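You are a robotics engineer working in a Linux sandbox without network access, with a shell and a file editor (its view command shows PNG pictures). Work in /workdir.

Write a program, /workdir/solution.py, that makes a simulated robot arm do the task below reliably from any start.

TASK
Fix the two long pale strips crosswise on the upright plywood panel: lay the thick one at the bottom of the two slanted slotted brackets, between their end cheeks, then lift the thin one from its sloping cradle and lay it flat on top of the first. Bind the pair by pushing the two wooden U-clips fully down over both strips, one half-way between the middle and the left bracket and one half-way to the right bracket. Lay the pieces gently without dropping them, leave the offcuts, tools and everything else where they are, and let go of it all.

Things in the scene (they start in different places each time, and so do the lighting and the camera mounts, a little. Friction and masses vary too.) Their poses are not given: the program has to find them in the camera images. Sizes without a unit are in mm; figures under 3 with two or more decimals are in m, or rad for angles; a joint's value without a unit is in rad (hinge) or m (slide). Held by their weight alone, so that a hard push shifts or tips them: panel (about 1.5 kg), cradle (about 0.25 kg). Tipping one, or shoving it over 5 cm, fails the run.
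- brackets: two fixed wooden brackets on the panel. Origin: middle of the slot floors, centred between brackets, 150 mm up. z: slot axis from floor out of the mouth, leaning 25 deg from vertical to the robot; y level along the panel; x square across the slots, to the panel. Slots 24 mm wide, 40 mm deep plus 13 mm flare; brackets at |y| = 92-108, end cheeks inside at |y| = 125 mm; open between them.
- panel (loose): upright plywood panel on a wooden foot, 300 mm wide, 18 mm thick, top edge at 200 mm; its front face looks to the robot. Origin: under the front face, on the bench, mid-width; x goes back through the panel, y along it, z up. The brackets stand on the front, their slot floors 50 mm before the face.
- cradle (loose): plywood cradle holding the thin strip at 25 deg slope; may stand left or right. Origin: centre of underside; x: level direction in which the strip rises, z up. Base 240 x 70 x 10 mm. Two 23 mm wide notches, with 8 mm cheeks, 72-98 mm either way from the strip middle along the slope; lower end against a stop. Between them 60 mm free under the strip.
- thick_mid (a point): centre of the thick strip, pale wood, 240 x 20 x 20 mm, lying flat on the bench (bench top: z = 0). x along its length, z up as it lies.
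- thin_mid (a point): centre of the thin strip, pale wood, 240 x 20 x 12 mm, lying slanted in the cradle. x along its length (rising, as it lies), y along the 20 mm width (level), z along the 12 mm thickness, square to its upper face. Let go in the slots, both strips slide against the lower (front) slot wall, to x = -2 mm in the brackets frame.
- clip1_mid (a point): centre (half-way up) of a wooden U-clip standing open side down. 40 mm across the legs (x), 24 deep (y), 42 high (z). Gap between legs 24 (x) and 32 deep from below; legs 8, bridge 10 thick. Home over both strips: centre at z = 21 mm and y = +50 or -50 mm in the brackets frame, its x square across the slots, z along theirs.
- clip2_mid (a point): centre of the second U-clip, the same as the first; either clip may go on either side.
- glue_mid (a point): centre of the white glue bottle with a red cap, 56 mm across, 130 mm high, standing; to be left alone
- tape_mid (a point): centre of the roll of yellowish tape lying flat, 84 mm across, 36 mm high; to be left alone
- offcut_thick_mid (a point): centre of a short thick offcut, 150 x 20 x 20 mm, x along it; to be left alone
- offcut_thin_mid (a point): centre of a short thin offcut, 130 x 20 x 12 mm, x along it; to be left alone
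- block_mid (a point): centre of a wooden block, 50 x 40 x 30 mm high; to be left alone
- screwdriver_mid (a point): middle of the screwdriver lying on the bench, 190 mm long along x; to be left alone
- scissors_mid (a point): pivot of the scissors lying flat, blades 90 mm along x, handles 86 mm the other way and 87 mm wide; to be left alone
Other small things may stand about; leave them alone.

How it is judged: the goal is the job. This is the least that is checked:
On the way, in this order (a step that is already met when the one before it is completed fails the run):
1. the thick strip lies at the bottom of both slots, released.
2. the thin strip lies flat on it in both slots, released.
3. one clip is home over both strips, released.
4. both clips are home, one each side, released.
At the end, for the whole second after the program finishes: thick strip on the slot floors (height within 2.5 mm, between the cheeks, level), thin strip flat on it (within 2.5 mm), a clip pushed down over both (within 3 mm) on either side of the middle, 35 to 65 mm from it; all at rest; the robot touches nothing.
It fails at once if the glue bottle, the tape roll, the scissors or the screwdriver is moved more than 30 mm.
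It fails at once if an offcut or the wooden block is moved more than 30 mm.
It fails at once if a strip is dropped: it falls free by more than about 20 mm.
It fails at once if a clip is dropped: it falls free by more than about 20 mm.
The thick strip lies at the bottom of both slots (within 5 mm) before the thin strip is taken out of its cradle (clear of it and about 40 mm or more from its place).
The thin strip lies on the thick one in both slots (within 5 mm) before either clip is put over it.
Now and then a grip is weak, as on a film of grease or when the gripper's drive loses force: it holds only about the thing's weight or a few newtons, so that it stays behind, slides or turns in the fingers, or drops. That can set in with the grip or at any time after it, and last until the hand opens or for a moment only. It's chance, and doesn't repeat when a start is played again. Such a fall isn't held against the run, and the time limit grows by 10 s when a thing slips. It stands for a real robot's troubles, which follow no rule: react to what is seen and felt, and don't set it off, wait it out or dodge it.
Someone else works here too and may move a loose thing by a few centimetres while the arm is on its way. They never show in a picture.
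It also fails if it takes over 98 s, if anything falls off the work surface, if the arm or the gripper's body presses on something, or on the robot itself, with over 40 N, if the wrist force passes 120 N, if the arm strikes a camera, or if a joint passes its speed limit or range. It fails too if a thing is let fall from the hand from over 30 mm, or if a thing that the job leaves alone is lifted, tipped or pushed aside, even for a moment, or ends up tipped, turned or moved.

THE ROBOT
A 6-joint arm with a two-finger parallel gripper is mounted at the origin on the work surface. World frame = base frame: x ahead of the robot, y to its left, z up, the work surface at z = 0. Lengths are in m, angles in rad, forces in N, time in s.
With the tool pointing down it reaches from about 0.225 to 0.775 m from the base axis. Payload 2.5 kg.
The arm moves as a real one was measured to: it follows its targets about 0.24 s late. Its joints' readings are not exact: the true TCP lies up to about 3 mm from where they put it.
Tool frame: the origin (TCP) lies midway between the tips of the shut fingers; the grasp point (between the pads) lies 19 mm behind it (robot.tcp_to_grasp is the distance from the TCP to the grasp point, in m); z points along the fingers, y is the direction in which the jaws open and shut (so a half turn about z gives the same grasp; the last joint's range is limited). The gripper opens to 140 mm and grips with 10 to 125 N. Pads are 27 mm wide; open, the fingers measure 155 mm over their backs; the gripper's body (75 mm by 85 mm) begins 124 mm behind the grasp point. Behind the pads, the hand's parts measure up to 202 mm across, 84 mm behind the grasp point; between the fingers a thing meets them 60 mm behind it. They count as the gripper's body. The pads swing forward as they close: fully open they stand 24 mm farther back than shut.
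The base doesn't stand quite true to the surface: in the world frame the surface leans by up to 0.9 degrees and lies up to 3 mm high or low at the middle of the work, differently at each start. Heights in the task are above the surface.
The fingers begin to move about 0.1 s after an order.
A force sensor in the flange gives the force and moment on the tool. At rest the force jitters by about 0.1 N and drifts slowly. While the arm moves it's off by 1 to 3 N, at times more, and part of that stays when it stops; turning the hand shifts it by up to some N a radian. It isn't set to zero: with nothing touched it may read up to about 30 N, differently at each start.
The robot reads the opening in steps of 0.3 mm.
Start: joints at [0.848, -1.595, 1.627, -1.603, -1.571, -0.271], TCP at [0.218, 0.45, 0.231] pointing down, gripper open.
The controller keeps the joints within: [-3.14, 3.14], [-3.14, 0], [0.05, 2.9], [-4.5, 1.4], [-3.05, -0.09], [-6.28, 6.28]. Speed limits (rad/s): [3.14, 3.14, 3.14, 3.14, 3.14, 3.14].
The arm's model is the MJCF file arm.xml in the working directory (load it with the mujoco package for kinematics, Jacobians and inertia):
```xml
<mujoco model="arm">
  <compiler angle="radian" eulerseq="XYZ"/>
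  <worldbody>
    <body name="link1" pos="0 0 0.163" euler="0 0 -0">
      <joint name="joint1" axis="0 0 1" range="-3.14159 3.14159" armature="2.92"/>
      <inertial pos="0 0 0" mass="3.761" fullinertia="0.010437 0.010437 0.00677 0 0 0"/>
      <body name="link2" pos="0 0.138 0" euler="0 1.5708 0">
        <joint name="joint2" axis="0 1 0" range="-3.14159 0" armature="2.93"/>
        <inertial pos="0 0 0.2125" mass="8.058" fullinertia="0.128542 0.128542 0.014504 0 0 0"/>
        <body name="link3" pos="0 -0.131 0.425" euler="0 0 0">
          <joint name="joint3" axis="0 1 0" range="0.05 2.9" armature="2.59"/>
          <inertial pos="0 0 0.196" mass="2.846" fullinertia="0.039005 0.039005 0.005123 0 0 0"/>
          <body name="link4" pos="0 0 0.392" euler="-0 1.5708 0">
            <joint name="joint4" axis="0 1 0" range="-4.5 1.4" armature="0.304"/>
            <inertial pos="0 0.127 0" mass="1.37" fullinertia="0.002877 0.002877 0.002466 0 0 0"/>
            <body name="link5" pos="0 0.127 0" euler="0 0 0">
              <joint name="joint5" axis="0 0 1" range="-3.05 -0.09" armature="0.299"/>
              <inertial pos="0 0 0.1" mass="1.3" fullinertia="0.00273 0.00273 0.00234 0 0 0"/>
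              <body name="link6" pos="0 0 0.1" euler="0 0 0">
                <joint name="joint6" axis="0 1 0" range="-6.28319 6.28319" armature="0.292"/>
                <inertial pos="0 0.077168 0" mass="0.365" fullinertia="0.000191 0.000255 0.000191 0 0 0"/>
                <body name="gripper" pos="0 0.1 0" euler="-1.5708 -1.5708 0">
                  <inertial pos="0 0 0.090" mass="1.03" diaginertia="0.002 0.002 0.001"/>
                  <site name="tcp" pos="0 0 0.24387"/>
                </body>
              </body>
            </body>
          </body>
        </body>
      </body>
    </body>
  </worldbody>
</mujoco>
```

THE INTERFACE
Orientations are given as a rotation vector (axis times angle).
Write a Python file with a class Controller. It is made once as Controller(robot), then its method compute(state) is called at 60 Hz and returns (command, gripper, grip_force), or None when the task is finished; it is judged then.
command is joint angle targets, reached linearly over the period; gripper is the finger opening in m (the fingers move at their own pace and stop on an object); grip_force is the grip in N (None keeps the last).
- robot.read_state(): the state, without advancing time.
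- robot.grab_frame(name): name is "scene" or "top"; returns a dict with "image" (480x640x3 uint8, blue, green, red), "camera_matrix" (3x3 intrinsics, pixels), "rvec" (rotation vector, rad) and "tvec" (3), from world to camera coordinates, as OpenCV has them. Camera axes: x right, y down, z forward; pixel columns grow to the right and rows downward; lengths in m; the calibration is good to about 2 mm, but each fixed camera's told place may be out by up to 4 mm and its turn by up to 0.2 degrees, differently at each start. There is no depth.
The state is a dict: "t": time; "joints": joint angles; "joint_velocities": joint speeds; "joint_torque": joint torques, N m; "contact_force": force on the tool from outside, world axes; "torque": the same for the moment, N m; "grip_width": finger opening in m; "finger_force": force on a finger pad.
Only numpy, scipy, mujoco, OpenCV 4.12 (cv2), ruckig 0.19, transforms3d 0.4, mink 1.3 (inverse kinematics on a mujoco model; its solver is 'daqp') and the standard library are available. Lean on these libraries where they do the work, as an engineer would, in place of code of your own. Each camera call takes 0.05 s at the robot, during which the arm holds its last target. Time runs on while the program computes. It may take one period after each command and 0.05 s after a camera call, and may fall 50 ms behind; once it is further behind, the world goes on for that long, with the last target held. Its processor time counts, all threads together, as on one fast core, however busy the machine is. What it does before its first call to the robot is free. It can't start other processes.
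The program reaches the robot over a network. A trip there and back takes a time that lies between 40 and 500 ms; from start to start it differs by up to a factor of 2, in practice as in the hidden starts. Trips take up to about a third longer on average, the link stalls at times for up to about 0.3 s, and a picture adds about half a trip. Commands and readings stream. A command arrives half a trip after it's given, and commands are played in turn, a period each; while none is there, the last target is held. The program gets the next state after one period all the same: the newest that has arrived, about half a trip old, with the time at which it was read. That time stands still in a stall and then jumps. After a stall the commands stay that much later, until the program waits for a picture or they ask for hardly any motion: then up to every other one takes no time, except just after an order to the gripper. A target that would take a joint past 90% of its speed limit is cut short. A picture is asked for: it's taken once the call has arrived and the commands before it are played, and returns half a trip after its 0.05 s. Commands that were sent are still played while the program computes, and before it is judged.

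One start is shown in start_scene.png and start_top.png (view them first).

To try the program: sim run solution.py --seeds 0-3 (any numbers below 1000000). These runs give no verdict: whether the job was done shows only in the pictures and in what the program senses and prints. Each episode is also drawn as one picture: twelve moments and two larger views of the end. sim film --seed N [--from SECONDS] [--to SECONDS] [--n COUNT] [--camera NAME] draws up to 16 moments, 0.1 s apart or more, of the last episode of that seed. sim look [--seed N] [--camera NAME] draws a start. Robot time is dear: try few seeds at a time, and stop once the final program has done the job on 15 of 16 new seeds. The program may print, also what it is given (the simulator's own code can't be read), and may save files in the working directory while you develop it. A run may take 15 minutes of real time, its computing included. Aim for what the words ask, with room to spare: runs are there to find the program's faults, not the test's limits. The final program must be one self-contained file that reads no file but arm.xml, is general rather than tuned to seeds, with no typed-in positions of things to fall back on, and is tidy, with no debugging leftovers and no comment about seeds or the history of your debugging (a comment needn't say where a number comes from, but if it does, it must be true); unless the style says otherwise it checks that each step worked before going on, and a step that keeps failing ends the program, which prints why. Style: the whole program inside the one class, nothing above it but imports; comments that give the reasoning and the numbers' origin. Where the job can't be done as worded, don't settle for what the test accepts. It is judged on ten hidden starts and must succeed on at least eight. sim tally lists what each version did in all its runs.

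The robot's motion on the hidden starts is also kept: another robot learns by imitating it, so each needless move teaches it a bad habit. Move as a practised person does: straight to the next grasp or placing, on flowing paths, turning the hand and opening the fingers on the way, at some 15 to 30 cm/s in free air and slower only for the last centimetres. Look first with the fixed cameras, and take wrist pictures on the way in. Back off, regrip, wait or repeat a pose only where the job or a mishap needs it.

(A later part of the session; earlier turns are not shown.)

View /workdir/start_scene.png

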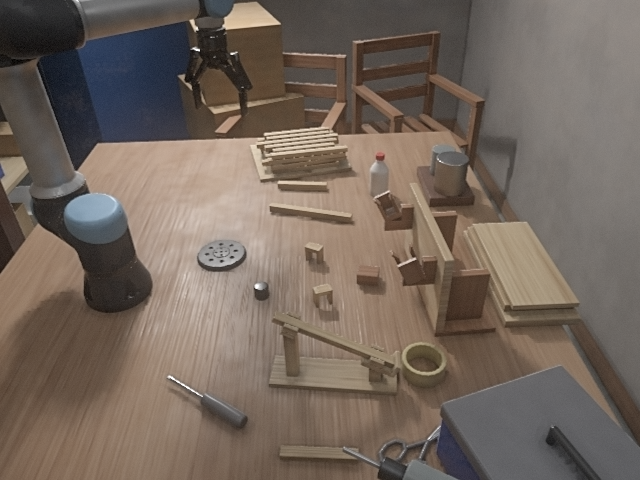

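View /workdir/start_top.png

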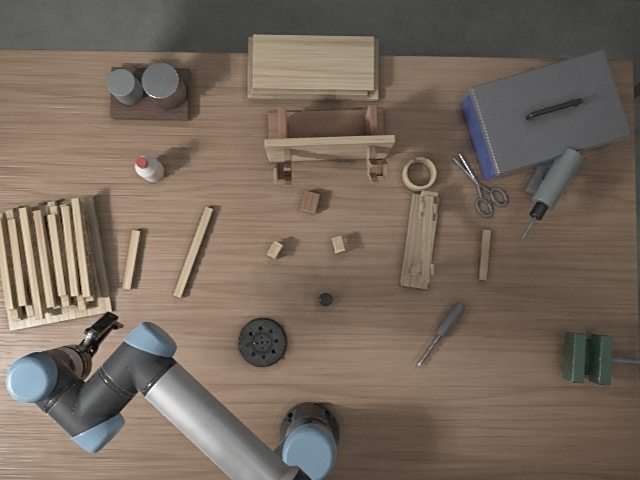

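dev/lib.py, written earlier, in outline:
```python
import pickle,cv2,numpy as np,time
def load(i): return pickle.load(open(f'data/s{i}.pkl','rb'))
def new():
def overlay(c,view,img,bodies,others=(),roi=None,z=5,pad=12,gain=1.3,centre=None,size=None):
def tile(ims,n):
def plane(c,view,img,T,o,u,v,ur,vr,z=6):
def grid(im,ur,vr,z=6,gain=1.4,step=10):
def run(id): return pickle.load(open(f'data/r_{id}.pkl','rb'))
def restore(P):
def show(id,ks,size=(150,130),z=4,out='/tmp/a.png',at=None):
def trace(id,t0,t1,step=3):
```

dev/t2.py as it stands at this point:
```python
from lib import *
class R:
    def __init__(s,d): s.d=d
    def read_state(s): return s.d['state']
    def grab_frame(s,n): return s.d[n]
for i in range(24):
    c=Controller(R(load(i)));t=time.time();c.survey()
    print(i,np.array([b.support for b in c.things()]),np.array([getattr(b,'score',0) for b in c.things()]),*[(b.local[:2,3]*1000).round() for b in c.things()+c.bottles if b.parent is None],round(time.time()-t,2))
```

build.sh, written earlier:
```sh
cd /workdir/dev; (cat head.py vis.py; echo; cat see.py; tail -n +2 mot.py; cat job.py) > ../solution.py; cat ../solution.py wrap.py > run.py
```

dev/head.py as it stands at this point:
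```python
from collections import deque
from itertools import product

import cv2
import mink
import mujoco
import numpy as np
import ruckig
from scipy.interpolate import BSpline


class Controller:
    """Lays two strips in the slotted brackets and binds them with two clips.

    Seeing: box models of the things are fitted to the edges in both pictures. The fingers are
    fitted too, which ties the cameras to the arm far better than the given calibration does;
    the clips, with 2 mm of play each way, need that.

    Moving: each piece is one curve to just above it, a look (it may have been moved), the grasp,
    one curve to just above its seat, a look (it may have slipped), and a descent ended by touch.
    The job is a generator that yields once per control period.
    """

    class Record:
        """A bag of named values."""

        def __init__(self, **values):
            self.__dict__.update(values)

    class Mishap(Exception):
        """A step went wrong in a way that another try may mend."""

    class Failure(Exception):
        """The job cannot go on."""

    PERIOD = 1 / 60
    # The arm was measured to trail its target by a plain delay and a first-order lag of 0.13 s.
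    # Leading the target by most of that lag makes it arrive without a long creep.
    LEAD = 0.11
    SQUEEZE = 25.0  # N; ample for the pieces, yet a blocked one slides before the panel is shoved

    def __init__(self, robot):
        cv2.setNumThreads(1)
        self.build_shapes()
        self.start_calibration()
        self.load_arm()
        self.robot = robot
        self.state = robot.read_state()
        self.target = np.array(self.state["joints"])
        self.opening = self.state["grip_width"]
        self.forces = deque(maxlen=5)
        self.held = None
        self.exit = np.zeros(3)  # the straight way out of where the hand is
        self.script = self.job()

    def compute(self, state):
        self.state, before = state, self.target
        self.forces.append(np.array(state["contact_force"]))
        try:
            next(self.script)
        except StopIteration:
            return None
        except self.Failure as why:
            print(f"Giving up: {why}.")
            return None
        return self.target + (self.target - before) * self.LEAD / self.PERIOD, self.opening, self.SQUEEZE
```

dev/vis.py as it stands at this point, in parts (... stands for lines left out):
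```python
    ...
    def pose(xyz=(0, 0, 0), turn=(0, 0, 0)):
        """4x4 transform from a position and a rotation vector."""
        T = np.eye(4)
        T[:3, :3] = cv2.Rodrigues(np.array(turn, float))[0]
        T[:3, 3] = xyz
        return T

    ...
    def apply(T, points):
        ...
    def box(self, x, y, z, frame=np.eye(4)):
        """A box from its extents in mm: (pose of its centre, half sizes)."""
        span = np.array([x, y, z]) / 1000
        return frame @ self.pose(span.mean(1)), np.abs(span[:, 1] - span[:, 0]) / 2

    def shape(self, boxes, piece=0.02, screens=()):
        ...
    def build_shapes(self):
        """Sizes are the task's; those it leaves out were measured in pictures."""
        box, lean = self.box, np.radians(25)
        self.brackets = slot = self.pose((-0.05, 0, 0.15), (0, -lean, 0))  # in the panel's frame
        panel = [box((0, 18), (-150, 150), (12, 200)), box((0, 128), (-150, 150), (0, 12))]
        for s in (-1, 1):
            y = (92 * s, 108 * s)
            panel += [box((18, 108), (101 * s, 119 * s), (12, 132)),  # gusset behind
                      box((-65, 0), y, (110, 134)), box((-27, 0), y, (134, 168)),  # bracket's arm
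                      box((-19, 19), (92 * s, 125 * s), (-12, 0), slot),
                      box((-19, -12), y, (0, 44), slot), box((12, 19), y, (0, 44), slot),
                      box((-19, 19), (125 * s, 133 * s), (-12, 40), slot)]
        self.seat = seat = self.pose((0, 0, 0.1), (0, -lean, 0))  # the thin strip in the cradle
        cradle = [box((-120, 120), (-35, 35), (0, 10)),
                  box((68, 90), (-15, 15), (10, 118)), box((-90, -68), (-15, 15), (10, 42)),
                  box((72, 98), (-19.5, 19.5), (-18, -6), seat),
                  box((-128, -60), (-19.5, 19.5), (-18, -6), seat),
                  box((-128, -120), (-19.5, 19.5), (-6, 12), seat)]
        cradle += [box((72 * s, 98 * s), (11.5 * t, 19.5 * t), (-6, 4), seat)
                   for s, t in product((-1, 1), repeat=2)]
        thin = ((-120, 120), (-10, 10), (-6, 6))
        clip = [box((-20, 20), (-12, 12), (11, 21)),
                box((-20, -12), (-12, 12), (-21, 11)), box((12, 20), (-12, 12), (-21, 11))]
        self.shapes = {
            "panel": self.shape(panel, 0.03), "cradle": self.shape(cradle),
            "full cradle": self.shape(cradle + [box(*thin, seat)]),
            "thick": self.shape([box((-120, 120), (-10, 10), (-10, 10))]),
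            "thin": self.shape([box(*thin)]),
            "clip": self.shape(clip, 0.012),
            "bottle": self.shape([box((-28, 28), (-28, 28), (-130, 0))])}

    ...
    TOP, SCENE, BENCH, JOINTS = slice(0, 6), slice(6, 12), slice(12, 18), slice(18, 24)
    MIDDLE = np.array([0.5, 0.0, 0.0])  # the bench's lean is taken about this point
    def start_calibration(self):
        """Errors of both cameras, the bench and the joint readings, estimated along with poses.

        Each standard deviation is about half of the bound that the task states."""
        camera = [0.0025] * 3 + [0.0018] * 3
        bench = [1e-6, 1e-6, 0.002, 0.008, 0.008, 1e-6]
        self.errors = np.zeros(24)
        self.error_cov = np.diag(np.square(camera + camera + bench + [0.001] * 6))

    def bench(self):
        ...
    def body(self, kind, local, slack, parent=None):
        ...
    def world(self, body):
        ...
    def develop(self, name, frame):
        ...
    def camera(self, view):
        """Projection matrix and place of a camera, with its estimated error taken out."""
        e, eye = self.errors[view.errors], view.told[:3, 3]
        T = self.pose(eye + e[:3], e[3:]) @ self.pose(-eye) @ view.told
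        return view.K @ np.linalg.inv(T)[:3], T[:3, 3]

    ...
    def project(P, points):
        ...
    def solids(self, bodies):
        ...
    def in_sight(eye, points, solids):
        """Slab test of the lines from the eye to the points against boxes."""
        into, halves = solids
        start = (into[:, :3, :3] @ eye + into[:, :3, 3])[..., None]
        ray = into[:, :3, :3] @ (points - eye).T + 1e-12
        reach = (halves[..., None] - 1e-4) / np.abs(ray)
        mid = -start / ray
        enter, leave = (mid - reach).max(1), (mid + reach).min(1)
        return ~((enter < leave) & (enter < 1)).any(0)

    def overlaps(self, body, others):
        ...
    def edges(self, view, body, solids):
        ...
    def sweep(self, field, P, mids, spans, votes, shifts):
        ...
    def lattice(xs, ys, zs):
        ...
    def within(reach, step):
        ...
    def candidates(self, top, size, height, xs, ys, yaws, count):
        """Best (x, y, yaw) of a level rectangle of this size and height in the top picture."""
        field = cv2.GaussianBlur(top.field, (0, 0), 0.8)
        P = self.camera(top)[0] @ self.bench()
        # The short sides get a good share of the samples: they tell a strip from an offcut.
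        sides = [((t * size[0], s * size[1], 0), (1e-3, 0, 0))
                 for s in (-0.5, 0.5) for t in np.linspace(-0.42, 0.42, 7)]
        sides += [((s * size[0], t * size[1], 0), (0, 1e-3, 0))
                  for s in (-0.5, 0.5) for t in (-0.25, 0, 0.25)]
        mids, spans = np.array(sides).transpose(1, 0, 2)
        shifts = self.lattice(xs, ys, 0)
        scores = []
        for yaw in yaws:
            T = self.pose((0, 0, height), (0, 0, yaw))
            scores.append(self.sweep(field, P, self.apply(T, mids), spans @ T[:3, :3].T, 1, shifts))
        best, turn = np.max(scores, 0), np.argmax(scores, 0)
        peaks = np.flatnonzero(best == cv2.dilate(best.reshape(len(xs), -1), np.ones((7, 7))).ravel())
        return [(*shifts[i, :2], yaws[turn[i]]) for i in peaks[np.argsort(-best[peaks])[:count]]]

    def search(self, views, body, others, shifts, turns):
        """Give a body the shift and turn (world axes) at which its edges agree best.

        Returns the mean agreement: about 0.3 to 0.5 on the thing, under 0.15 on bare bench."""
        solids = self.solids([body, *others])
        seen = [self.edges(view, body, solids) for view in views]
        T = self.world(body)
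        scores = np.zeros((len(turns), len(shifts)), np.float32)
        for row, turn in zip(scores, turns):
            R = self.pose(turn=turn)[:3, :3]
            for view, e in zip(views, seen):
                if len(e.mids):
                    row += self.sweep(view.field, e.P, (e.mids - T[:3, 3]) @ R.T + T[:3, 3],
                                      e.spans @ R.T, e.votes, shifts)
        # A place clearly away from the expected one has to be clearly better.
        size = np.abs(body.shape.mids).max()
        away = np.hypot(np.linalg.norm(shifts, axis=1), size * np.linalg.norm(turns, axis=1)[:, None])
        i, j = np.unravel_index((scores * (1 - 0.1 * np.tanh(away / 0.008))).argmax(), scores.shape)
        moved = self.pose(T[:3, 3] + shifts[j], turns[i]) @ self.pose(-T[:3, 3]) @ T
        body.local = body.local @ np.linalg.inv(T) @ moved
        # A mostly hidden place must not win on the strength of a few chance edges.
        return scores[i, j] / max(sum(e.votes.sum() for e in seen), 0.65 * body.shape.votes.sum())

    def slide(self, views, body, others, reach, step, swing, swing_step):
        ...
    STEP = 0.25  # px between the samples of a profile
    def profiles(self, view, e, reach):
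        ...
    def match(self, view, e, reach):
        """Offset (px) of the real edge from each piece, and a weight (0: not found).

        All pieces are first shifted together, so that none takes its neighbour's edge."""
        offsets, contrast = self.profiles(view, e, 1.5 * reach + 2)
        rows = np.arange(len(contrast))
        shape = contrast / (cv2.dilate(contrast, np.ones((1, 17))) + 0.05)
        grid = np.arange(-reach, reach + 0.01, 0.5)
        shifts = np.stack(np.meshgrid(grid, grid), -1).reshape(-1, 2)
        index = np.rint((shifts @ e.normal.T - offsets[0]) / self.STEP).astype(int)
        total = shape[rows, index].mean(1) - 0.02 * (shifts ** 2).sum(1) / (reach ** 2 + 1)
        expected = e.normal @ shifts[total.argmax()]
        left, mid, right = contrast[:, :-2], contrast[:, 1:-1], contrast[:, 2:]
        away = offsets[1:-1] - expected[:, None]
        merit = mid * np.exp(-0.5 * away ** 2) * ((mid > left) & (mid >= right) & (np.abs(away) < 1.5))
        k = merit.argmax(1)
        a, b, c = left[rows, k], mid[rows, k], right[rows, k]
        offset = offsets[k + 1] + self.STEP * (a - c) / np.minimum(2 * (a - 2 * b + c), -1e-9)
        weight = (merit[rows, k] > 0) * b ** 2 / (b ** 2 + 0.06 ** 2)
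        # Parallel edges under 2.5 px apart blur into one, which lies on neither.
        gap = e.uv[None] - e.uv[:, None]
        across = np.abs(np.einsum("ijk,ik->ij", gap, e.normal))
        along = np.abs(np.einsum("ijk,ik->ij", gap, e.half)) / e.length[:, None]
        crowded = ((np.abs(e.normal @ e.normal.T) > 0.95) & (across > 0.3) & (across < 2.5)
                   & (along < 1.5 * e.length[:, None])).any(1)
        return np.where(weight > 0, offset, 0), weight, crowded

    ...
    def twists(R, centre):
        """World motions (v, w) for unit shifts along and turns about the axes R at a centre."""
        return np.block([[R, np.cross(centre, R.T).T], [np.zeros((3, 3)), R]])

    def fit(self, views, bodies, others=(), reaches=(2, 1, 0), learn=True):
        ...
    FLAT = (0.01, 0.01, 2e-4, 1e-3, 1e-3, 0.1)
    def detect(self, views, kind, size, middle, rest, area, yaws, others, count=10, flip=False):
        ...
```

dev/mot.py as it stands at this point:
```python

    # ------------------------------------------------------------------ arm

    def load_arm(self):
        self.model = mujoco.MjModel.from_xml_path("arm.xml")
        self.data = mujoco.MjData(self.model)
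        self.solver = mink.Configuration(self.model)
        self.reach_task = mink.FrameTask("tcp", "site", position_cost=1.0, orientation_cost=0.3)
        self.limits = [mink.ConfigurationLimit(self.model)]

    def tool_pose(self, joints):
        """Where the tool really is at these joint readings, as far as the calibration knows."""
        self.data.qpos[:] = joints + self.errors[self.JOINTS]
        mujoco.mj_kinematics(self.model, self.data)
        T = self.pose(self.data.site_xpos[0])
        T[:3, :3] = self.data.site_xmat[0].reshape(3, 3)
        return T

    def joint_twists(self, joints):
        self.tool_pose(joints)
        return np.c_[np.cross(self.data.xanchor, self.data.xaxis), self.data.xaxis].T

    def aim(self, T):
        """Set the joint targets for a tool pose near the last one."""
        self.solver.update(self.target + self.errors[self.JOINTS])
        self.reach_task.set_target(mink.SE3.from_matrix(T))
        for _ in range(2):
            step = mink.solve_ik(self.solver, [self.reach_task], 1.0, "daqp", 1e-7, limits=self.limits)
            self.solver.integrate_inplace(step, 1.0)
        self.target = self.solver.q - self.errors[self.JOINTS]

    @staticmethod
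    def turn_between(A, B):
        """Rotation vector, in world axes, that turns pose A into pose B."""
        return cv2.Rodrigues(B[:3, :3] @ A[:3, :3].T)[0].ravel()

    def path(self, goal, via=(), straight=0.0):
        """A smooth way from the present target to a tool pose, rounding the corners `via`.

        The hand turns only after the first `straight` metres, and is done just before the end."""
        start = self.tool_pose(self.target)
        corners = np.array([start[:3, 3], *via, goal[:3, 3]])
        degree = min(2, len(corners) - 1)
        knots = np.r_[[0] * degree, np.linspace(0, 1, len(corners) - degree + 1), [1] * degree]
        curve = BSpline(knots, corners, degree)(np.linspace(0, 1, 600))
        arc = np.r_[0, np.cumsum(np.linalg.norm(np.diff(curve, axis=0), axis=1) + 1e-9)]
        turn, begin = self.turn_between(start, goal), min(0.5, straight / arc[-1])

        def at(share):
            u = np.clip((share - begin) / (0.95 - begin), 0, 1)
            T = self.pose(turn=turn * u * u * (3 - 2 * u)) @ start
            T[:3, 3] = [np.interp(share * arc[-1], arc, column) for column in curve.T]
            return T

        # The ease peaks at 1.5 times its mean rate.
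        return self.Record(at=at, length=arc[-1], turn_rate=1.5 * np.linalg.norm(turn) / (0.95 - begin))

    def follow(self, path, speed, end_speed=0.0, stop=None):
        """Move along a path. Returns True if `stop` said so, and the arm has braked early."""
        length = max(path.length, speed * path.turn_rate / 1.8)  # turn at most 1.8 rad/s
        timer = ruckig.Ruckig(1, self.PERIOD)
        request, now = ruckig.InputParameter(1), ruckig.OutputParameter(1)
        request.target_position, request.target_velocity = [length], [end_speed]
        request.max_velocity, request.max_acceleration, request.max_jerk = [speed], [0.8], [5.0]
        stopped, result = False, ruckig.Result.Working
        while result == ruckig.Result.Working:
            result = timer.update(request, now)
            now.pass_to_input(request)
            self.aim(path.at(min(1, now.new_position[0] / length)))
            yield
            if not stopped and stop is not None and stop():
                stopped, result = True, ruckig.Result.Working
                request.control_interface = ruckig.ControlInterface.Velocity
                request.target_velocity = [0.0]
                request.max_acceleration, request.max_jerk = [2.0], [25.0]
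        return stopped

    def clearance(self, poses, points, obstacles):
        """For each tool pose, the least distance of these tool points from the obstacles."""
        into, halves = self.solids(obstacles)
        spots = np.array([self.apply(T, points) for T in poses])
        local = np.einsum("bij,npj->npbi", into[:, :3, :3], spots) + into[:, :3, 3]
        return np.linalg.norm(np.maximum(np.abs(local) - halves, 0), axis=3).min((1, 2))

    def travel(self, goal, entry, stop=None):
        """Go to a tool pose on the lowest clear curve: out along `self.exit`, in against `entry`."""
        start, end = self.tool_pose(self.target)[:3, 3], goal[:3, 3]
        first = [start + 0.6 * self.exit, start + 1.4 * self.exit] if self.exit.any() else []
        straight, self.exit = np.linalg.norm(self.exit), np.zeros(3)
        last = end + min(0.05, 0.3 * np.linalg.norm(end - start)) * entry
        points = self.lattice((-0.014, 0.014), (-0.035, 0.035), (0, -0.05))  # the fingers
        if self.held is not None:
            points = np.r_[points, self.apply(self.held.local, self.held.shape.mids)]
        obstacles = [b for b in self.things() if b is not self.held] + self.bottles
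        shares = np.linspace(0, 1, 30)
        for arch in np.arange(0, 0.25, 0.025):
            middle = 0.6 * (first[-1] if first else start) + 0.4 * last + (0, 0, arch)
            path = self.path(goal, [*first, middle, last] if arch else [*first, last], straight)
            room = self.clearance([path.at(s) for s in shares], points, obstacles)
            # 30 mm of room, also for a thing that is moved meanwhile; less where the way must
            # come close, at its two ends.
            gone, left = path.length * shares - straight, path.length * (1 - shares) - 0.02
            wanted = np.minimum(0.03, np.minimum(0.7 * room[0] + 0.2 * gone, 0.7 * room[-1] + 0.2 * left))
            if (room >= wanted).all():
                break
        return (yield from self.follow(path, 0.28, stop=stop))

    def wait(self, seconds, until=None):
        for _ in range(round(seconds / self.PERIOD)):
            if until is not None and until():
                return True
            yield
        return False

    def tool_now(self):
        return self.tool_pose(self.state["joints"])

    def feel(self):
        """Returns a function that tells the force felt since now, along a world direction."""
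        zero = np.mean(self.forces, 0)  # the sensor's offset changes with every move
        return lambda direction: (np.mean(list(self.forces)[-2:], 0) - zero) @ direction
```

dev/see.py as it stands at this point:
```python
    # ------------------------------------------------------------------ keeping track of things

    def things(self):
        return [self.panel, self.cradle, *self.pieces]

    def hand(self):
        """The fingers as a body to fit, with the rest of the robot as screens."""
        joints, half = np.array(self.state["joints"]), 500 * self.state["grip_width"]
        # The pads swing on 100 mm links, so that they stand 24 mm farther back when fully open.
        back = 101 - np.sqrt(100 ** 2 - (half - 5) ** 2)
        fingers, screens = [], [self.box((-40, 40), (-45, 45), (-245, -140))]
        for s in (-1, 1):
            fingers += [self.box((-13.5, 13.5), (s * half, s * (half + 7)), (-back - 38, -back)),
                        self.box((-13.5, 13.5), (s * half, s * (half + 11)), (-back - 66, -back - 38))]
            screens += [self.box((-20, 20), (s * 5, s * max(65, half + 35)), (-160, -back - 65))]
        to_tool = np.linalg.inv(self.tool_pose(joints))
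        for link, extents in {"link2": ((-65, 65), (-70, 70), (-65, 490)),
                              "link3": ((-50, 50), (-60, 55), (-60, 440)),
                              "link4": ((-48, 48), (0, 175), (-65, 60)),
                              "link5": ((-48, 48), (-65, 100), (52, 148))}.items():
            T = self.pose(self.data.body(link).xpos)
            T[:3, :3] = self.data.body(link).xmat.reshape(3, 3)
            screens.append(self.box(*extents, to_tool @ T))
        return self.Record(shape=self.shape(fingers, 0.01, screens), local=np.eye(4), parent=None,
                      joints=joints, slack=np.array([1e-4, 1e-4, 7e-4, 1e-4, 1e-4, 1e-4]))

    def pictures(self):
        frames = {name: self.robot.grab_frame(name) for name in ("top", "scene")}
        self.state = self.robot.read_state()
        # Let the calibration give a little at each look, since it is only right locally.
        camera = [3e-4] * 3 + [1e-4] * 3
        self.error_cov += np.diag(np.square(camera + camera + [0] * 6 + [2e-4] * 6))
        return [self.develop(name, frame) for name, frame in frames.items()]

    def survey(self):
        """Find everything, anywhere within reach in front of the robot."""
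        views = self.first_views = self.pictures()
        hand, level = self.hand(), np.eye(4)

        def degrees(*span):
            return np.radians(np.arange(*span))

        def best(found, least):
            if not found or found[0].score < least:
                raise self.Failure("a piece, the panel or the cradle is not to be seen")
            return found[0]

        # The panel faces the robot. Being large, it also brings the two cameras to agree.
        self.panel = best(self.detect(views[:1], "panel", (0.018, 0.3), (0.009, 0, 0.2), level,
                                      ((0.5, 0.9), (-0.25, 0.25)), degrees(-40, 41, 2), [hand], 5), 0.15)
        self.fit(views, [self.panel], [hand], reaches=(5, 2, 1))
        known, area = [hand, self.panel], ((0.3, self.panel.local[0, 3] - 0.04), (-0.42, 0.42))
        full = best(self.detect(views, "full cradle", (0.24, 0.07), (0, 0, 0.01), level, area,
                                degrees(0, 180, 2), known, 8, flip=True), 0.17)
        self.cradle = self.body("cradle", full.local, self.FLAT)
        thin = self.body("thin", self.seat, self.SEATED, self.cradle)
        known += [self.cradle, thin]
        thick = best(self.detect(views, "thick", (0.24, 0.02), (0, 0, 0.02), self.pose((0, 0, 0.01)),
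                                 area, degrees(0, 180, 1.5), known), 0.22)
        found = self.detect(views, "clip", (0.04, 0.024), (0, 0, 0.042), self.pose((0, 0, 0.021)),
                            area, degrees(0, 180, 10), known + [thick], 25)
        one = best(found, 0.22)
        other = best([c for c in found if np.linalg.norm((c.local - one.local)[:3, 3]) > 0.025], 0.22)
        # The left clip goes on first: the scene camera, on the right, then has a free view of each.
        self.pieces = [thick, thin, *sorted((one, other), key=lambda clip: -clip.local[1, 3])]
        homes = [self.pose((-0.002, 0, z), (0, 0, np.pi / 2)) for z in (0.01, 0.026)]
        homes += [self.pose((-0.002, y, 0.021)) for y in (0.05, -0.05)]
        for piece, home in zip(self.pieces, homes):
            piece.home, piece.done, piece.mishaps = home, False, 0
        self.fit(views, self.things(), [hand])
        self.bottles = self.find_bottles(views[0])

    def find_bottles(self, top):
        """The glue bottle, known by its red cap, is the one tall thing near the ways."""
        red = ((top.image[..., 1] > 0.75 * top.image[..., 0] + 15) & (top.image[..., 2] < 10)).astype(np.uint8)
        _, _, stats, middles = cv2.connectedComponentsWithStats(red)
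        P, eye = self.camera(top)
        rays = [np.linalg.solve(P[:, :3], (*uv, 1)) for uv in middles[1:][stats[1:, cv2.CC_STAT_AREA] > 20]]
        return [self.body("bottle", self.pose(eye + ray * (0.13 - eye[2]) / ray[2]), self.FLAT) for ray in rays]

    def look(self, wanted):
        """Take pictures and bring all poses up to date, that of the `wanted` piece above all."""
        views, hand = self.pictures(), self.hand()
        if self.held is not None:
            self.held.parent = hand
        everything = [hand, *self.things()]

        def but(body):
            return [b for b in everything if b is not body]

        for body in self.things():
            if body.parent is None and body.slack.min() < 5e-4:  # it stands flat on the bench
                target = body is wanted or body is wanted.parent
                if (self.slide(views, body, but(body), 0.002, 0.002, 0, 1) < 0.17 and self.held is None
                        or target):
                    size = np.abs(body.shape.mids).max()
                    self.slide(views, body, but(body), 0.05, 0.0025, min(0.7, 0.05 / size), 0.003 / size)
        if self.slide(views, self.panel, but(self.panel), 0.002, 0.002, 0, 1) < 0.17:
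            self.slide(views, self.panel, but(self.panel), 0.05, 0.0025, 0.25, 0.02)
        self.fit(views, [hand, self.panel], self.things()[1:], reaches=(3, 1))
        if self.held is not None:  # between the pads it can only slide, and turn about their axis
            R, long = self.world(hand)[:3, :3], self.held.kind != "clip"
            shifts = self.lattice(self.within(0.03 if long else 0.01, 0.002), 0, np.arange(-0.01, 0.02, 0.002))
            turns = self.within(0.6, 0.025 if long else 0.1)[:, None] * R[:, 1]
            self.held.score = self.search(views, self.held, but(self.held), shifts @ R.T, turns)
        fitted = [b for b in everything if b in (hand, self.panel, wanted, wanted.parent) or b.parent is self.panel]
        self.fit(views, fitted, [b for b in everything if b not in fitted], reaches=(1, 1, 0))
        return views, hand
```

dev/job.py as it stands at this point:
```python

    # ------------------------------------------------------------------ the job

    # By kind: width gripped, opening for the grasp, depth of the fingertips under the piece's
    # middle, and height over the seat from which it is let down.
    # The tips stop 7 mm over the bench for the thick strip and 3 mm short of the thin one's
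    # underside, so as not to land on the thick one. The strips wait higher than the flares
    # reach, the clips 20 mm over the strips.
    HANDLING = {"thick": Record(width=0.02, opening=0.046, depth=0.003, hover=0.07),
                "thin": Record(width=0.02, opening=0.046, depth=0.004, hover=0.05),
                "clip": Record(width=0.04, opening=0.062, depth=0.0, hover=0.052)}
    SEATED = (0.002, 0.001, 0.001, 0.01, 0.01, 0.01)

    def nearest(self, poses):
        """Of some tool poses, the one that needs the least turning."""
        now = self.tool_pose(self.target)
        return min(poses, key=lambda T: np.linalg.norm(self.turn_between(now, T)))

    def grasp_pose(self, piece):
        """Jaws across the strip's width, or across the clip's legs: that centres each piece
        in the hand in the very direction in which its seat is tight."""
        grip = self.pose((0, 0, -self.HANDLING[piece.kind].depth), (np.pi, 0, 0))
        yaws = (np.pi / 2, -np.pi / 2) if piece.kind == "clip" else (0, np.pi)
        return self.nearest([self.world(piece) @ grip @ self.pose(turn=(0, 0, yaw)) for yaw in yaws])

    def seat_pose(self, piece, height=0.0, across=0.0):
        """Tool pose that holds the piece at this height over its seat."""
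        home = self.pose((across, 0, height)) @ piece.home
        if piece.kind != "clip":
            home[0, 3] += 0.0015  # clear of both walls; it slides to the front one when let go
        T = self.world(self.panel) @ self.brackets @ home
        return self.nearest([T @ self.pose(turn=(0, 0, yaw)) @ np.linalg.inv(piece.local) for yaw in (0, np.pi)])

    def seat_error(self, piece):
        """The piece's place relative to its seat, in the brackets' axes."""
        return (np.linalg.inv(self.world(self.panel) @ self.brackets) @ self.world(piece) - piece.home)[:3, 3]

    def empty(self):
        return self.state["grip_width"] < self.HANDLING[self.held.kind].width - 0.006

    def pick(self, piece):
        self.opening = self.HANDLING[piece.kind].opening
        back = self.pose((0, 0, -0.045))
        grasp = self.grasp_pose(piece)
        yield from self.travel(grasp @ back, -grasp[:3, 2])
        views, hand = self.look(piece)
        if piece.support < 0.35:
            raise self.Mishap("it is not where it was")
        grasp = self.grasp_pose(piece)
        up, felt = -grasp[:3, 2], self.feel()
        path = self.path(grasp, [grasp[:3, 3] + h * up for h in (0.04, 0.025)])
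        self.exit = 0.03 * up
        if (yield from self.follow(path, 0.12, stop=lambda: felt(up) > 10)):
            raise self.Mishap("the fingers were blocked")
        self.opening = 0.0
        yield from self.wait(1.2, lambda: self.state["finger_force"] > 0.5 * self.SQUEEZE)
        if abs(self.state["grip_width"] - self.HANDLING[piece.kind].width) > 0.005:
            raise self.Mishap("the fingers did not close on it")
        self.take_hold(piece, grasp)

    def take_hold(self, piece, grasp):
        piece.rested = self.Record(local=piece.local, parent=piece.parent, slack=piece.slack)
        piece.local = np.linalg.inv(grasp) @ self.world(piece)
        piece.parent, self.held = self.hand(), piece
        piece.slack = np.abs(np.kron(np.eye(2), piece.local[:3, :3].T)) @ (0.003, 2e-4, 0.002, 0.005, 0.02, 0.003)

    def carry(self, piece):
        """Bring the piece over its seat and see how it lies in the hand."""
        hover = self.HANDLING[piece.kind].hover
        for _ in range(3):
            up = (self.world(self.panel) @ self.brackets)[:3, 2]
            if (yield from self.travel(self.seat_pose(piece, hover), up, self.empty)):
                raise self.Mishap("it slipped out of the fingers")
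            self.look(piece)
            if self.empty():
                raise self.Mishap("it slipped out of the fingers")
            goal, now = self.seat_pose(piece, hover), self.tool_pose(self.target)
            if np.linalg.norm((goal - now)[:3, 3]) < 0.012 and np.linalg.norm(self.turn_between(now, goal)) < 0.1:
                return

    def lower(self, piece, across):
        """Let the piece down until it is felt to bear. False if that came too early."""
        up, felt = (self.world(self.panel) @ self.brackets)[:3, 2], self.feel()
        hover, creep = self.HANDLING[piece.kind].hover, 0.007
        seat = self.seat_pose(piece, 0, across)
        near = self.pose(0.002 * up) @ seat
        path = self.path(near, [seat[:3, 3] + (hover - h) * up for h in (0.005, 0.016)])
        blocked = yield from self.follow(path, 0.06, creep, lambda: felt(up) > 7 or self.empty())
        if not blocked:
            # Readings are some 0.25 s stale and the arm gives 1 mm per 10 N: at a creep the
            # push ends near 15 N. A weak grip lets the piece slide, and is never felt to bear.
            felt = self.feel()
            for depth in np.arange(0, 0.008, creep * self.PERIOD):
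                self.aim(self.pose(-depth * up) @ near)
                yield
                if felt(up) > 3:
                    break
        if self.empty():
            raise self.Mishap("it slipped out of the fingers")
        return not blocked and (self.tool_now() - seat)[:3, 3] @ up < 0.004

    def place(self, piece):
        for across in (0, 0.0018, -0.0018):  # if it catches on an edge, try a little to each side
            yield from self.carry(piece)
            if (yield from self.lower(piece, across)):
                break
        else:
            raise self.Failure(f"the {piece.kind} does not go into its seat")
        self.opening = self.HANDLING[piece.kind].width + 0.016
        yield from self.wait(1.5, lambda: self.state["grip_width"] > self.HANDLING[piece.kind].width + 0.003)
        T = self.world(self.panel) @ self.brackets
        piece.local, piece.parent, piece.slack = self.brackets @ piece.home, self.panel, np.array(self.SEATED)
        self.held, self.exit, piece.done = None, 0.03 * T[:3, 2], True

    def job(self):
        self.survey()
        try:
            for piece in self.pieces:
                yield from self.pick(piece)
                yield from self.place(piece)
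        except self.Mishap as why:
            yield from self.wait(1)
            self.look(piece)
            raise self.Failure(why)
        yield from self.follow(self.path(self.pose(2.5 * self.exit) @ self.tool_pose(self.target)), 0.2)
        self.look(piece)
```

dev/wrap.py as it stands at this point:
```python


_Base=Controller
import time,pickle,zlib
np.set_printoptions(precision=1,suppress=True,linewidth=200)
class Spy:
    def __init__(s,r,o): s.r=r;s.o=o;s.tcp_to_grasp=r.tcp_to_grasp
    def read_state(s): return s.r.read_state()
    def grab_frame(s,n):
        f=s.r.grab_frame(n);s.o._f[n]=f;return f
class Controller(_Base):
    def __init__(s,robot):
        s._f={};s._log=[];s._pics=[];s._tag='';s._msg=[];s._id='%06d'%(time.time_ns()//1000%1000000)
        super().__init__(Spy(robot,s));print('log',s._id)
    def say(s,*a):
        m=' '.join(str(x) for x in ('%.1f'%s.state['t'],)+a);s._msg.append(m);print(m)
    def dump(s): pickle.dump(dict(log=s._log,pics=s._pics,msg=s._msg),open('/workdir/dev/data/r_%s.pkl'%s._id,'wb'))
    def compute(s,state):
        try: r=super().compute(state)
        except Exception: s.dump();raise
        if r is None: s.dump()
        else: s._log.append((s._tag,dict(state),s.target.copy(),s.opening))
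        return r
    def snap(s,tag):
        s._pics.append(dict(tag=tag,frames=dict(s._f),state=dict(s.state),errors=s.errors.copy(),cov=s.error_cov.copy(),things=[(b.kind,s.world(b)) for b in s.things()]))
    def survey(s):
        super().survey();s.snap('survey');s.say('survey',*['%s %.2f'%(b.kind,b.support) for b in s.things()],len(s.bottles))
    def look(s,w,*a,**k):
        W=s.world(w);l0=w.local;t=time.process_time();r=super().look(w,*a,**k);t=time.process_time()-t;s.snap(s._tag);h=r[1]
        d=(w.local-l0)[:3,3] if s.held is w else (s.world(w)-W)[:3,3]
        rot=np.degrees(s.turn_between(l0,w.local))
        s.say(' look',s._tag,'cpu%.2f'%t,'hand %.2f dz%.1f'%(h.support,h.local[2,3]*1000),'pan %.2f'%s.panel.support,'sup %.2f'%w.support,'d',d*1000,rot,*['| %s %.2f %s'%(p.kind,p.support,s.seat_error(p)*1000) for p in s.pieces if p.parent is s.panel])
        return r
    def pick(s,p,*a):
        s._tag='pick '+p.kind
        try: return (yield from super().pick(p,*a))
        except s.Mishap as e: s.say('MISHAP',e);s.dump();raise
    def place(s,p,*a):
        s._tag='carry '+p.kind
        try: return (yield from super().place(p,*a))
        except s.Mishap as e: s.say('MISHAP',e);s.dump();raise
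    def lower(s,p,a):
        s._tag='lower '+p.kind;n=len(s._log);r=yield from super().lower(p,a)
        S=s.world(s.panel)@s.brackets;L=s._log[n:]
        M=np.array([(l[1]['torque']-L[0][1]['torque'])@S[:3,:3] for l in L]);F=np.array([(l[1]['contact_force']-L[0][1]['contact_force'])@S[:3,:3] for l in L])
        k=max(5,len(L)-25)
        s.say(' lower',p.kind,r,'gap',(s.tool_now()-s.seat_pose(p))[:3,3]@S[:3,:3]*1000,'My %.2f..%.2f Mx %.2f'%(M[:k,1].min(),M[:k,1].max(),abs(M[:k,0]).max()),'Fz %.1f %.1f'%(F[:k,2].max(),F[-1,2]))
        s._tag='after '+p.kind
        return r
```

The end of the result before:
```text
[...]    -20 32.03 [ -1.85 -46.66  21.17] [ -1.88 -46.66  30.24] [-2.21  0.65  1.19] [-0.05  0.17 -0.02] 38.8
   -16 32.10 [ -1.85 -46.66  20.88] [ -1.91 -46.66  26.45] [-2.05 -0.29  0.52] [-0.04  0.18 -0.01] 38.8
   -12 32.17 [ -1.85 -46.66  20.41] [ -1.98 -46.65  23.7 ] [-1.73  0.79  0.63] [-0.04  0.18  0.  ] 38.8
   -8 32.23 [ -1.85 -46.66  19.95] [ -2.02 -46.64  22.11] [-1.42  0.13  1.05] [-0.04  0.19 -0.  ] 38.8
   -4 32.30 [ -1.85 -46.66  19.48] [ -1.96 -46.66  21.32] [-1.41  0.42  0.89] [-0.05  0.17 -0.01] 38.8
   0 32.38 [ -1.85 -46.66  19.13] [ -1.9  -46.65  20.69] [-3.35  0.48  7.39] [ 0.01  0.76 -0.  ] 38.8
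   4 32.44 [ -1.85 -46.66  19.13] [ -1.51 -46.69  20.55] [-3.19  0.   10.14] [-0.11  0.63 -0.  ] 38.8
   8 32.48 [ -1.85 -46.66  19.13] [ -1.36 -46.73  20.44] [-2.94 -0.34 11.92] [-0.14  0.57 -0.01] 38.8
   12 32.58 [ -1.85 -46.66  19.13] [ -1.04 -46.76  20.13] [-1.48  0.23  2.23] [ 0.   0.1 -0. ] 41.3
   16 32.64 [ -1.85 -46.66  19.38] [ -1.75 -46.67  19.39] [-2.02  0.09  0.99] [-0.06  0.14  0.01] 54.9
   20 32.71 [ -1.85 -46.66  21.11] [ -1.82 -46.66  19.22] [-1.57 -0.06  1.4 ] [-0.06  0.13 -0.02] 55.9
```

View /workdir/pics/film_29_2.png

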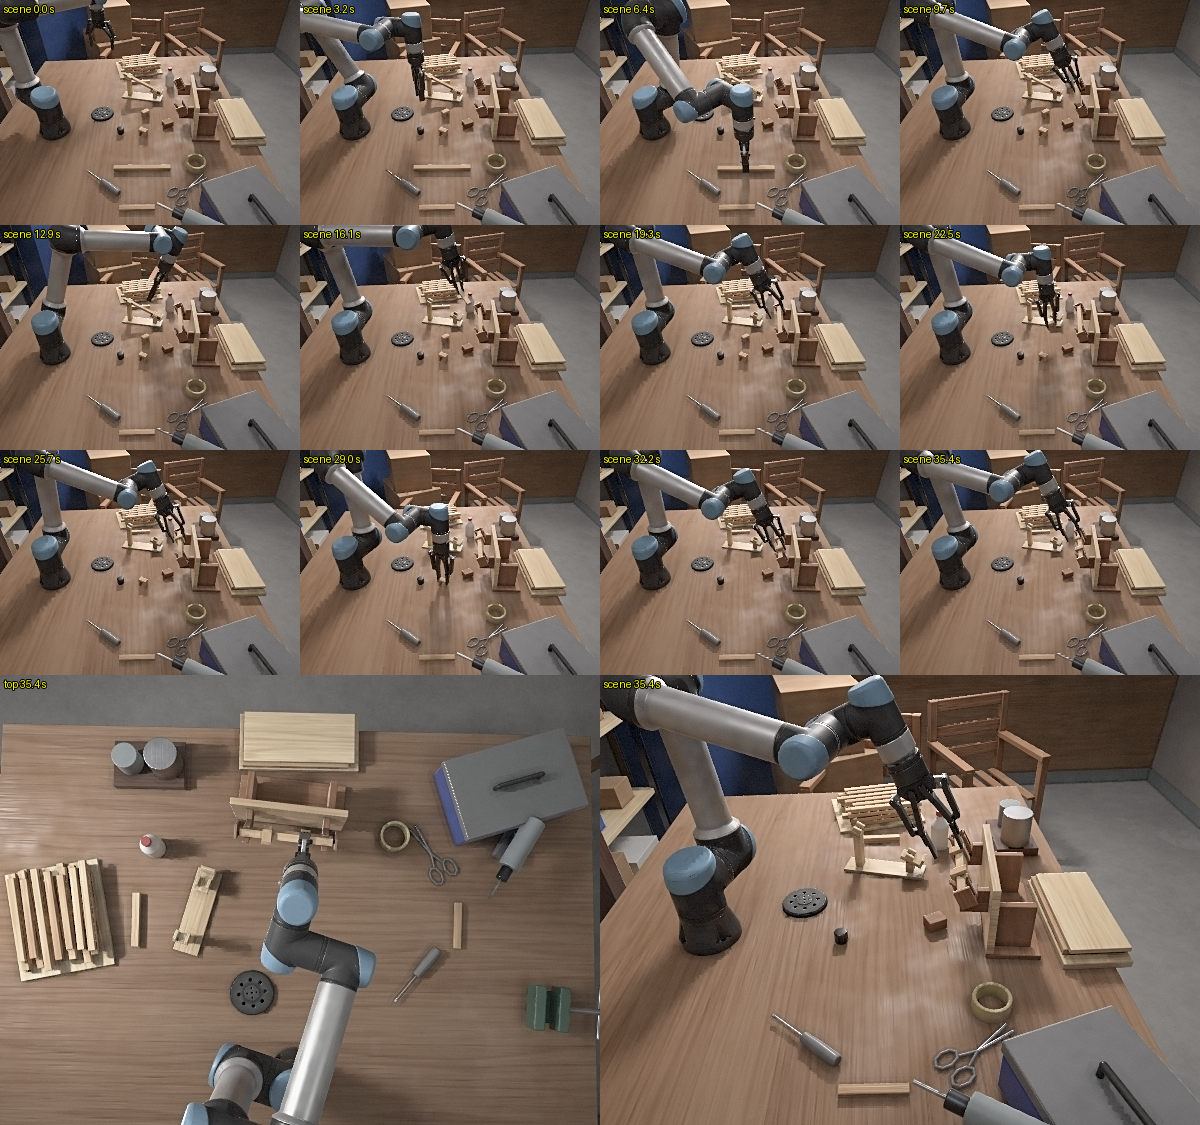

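```bash
cd /workdir/dev; cat > head.py <<'E'
from collections import deque
from copy import copy
from itertools import product

import cv2
import mink
import mujoco
import numpy as np
import ruckig
from scipy.interpolate import BPoly


class Controller:
    """Lays two strips in the slotted brackets and binds them with two clips.

    Seeing: box models of the things are fitted to the edges in both pictures. The fingers are
    fitted too, which ties the cameras to the arm far better than the given calibration does;
    the clips, with 2 mm of play each way, need that.

    Moving: for each piece, one curve to just above it, a look (it may have been moved), the
    grasp, one curve to just above its seat, a look (it may have slipped), and a descent that is
    ended by touch. The next look checks the seat. A piece that gets away is sought and fetched.

    The job is a generator that yields once per control period. Units are m, rad, N and s,
    except for the sizes of boxes, which are in mm.
    """

    class Record:
        """A bag of named values."""

        def __init__(self, **values):
            self.__dict__.update(values)

    class Mishap(Exception):
        """Arguments: a piece, and what went wrong with it that another try may mend."""

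    class Failure(Exception):
        """The job cannot go on."""

    PERIOD = 1 / 60
    # The arm was measured to trail its target by a plain delay and a first-order lag of 0.13 s.
    # Leading the target by most of that lag makes it arrive without a long creep.
    LEAD = 0.11
    SQUEEZE = 25.0  # ample for these light pieces, yet a blocked one can still give way

    def __init__(self, robot):
        cv2.setNumThreads(1)
        self.build_shapes()
        self.start_calibration()
        self.load_arm()
        self.robot = robot
        self.state = robot.read_state()
        self.target, self.speed = np.array(self.state["joints"]), 0.0
        self.opening, self.squeeze = self.state["grip_width"], self.SQUEEZE
        self.forces = deque(maxlen=5)
        self.held = None
        self.exit = np.zeros(3)  # the direction in which the hand must leave its place
        self.script = self.job()

    def compute(self, state):
        self.state, before = state, self.target
        self.forces.append(np.array(state["contact_force"]))
        try:
            next(self.script)
        except StopIteration:
            return None
        except self.Failure as why:
            print(f"Giving up: {why}.")
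            return None
        lead = (self.target - before) * self.LEAD / self.PERIOD
        return self.target + lead, self.opening, self.squeeze

E
cat > vis.py <<'E'
    # ------------------------------------------------------------------ geometry

    @staticmethod
    def pose(xyz=(0, 0, 0), turn=(0, 0, 0)):
        """4x4 transform from a position and a rotation vector."""
        T = np.eye(4)
        T[:3, :3] = cv2.Rodrigues(np.array(turn, float))[0]
        T[:3, 3] = xyz
        return T

    @staticmethod
    def apply(T, points):
        return points @ T[:3, :3].T + T[:3, 3]

    @staticmethod
    def turn_between(A, B):
        """Rotation vector, in world axes, that turns pose A into pose B."""
        return cv2.Rodrigues(B[:3, :3] @ A[:3, :3].T)[0].ravel()

    @staticmethod
    def lattice(xs, ys, zs):
        return np.stack(np.meshgrid(xs, ys, zs, indexing="ij"), -1).reshape(-1, 3).astype(float)

    @staticmethod
    def within(reach, step):
        """Evenly spaced values from -reach to reach, zero among them."""
        return step * np.arange(-round(reach / step), round(reach / step) + 1)

    @staticmethod
    def distances(points, solids):
        """For each point, the distance to the nearest of the boxes; negative inside one."""
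        into, halves = solids
        out = np.abs(into[:, :3, :3] @ points.T + into[:, :3, 3:]) - halves[..., None]
        return (np.linalg.norm(np.maximum(out, 0), axis=1) + np.minimum(out.max(1), 0)).min(0)

    def box(self, x, y, z, frame=np.eye(4)):
        """A box from its extents in mm: (pose of its centre, half sizes)."""
        span = np.array([x, y, z]) / 1000
        return frame @ self.pose(span.mean(1)), np.abs(span[:, 1] - span[:, 0]) / 2

    def shape(self, boxes, length=0.02, screens=(), pale=True):
        """A solid made of boxes, its edges cut into segments to look for in pictures.

        `screens` are rough boxes, which only hide what is behind them."""
        into = np.linalg.inv([T for T, _ in [*boxes, *screens]])
        halves = np.array([half for _, half in [*boxes, *screens]])
        rows = []
        for (T, half), i, s, t in product(boxes, range(3), (-1, 1), (-1, 1)):
            along, u, v = T[:3, i], s * T[:3, (i + 1) % 3], t * T[:3, (i + 2) % 3]
            centre = T[:3, 3] + half[(i + 1) % 3] * u + half[(i + 2) % 3] * v
            n = max(1, round(2 * half[i] / length))
            for k in range(n if half[i] > 0.0035 else 0):  # shorter edges are not resolved
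                # The vote lets a strip's short ends count beside its long sides.
                rows.append((centre + along * half[i] * ((2 * k + 1) / n - 1), along * half[i] / n,
                             (u, v), n ** -0.5))
        mids, spans, faces, votes = (np.array(column) for column in zip(*rows))
        # With two or four of the quadrants round it filled, a segment is a flush seam or buried.
        probes = mids[:, None] + 4e-4 * np.array(list(product((-1, 1), repeat=2))) @ faces
        filled = (self.distances(probes.reshape(-1, 3), (into, halves)) < 0).reshape(-1, 4).sum(1)
        faces *= (pale & (filled == 1))[:, None, None]
        real = filled % 2 == 1
        corners = np.concatenate([self.apply(T, self.lattice(*zip(-half, half))) for T, half in boxes])
        return self.Record(into=into, halves=halves, corners=corners, mids=mids[real],
                           spans=spans[real], faces=faces[real], votes=votes[real])

    def gripper(self, opening):
        """Boxes of the fingers, as measured in pictures, and rough ones of the hand behind them."""
        half = 500 * opening
        # The pads swing on links of about 100 mm: fully open they stand 24 mm farther back.
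        tip = np.sqrt(100 ** 2 - (half - 5) ** 2) - 101
        fingers = []
        bulk = [self.box((-38, 38), (-43, 43), (-245, -143)), self.box((-38, 38), (-38, 38), (-395, -245))]
        for s in (-1, 1):
            fingers += [self.box((-13.5, 13.5), (s * half, s * (half + 7)), (tip - 38, tip)),
                        self.box((-13.5, 13.5), (s * half, s * (half + 11)), (tip - 66, tip - 38))]
            bulk += [self.box((-18, 18), (s * 5, s * max(63, half + 32)), (-160, tip - 65))]
        return fingers, bulk

    def build_shapes(self):
        """Sizes are the task's; those it leaves out were measured in pictures."""
        box, lean = self.box, np.radians(25)
        self.brackets = slot = self.pose((-0.05, 0, 0.15), (0, -lean, 0))  # in the panel's frame
        panel = [box((0, 18), (-150, 150), (12, 200)), box((0, 128), (-150, 150), (0, 12))]
        for s in (-1, 1):
            y = (92 * s, 108 * s)
            panel += [box((18, 108), (101 * s, 119 * s), (12, 132)),  # gusset behind
                      box((-65, 0), y, (110, 134)), box((-27, 0), y, (134, 168)),  # bracket's arm
                      box((-19, 19), (92 * s, 125 * s), (-12, 0), slot),  # floor
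                      box((-19, -12), y, (0, 44), slot), box((12, 19), y, (0, 44), slot),  # walls
                      box((-19, 19), (125 * s, 133 * s), (-12, 40), slot)]  # end cheek
        self.notches = notches = self.pose((0, 0, 0.1), (0, -lean, 0))  # thin strip in the cradle
        cradle = [box((-120, 120), (-35, 35), (0, 10)),
                  box((68, 90), (-15, 15), (10, 118)), box((-90, -68), (-15, 15), (10, 42)),  # posts
                  box((72, 98), (-19.5, 19.5), (-18, -6), notches),  # floors
                  box((-128, -60), (-19.5, 19.5), (-18, -6), notches),
                  box((-128, -120), (-19.5, 19.5), (-6, 12), notches)]  # stop
        cradle += [box((72 * s, 98 * s), (11.5 * t, 19.5 * t), (-6, 4), notches)  # cheeks
                   for s, t in product((-1, 1), repeat=2)]
        thin = ((-120, 120), (-10, 10), (-6, 6))
        clip = [box((-20, 20), (-12, 12), (11, 21)),
                box((-20, -12), (-12, 12), (-21, 11)), box((12, 20), (-12, 12), (-21, 11))]
        self.shapes = {
            "panel": self.shape(panel, 0.03),
            "cradle": self.shape(cradle),
            "full cradle": self.shape(cradle + [box(*thin, notches)]),
            "thick strip": self.shape([box((-120, 120), (-10, 10), (-10, 10))]),
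            "thin strip": self.shape([box(*thin)]),
            "clip": self.shape(clip, 0.012),
            "block": self.shape([box((-25, 25), (-20, 20), (-15, 15))], 0.012, pale=False),
            "bottle": self.shape([box((-28, 28), (-28, 28), (-130, 0))])}

    # A body is a shape at the pose `local` on its parent: another body, the bench (None), or the
    # arm if it has `joints`. `slack` is how far off that pose may be along and about its own axes.

    def body(self, kind, local, parent=None):
        body = self.Record(kind=kind, shape=self.shapes[kind], joints=None)
        self.put(body, local, parent)
        return body

    def put(self, body, local, parent=None, flat=True):
        """Set a body on a parent or on the bench, where, if `flat`, it can only slide and turn."""
        body.local, body.parent, body.flat = local, parent, flat and parent is None
        body.slack = np.array([0.002, 0.001, 0.001, 0.01, 0.01, 0.01])
        if body.flat:
            self.loosen(body, (0.01, 0.01, 2e-4, 1e-3, 1e-3, 0.1))

    @staticmethod
    def loosen(body, slack):
        """Set a body's slack, given in its parent's axes."""
        body.slack = np.abs(np.kron(np.eye(2), body.local[:3, :3].T)) @ slack

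    def world(self, body):
        if body.joints is not None:
            return self.tool_pose(body.joints) @ body.local
        return (self.bench() if body.parent is None else self.world(body.parent)) @ body.local

    def solids(self, bodies):
        """The boxes of these bodies in the world."""
        return (np.concatenate([b.shape.into @ np.linalg.inv(self.world(b)) for b in bodies]),
                np.concatenate([b.shape.halves for b in bodies]))

    def overlaps(self, body, others):
        """Whether a body reaches well into another or into the bench: then it can't be there."""
        points = self.apply(self.world(body), body.shape.mids)
        return (self.distances(points, self.solids(others)).min() < -0.003
                or self.heights(points).min() < -0.005)

    def heights(self, points):
        return self.apply(np.linalg.inv(self.bench()), points)[:, 2]

    def resting(self, kind, top):
        """Pose on the bench, but for place and yaw, of a thing with its direction `top` up."""
        axis = np.cross(top, (0, 0, 1))
        axis = axis / np.linalg.norm(axis) if axis.any() else np.array([1.0, 0, 0])
        return self.pose((0, 0, -(self.shapes[kind].corners @ top).min()), axis * np.arccos(top[2]))

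    # ------------------------------------------------------------------ fitting shapes to pictures

    TOP, SCENE, BENCH, JOINTS = slice(0, 6), slice(6, 12), slice(12, 18), slice(18, 24)
    MIDDLE = np.array([0.5, 0.0, 0.0])  # the bench's lean is taken about this point

    def start_calibration(self):
        """Errors of both cameras, the bench and the joint readings, estimated along with poses.

        Each standard deviation is about half of the bound that the task states."""
        camera = [0.0025] * 3 + [0.0018] * 3
        bench = [1e-6, 1e-6, 0.002, 0.008, 0.008, 1e-6]
        self.errors = np.zeros(24)
        self.error_cov = np.diag(np.square(camera + camera + bench + [0.001] * 6))

    def bench(self):
        e = self.errors[self.BENCH]
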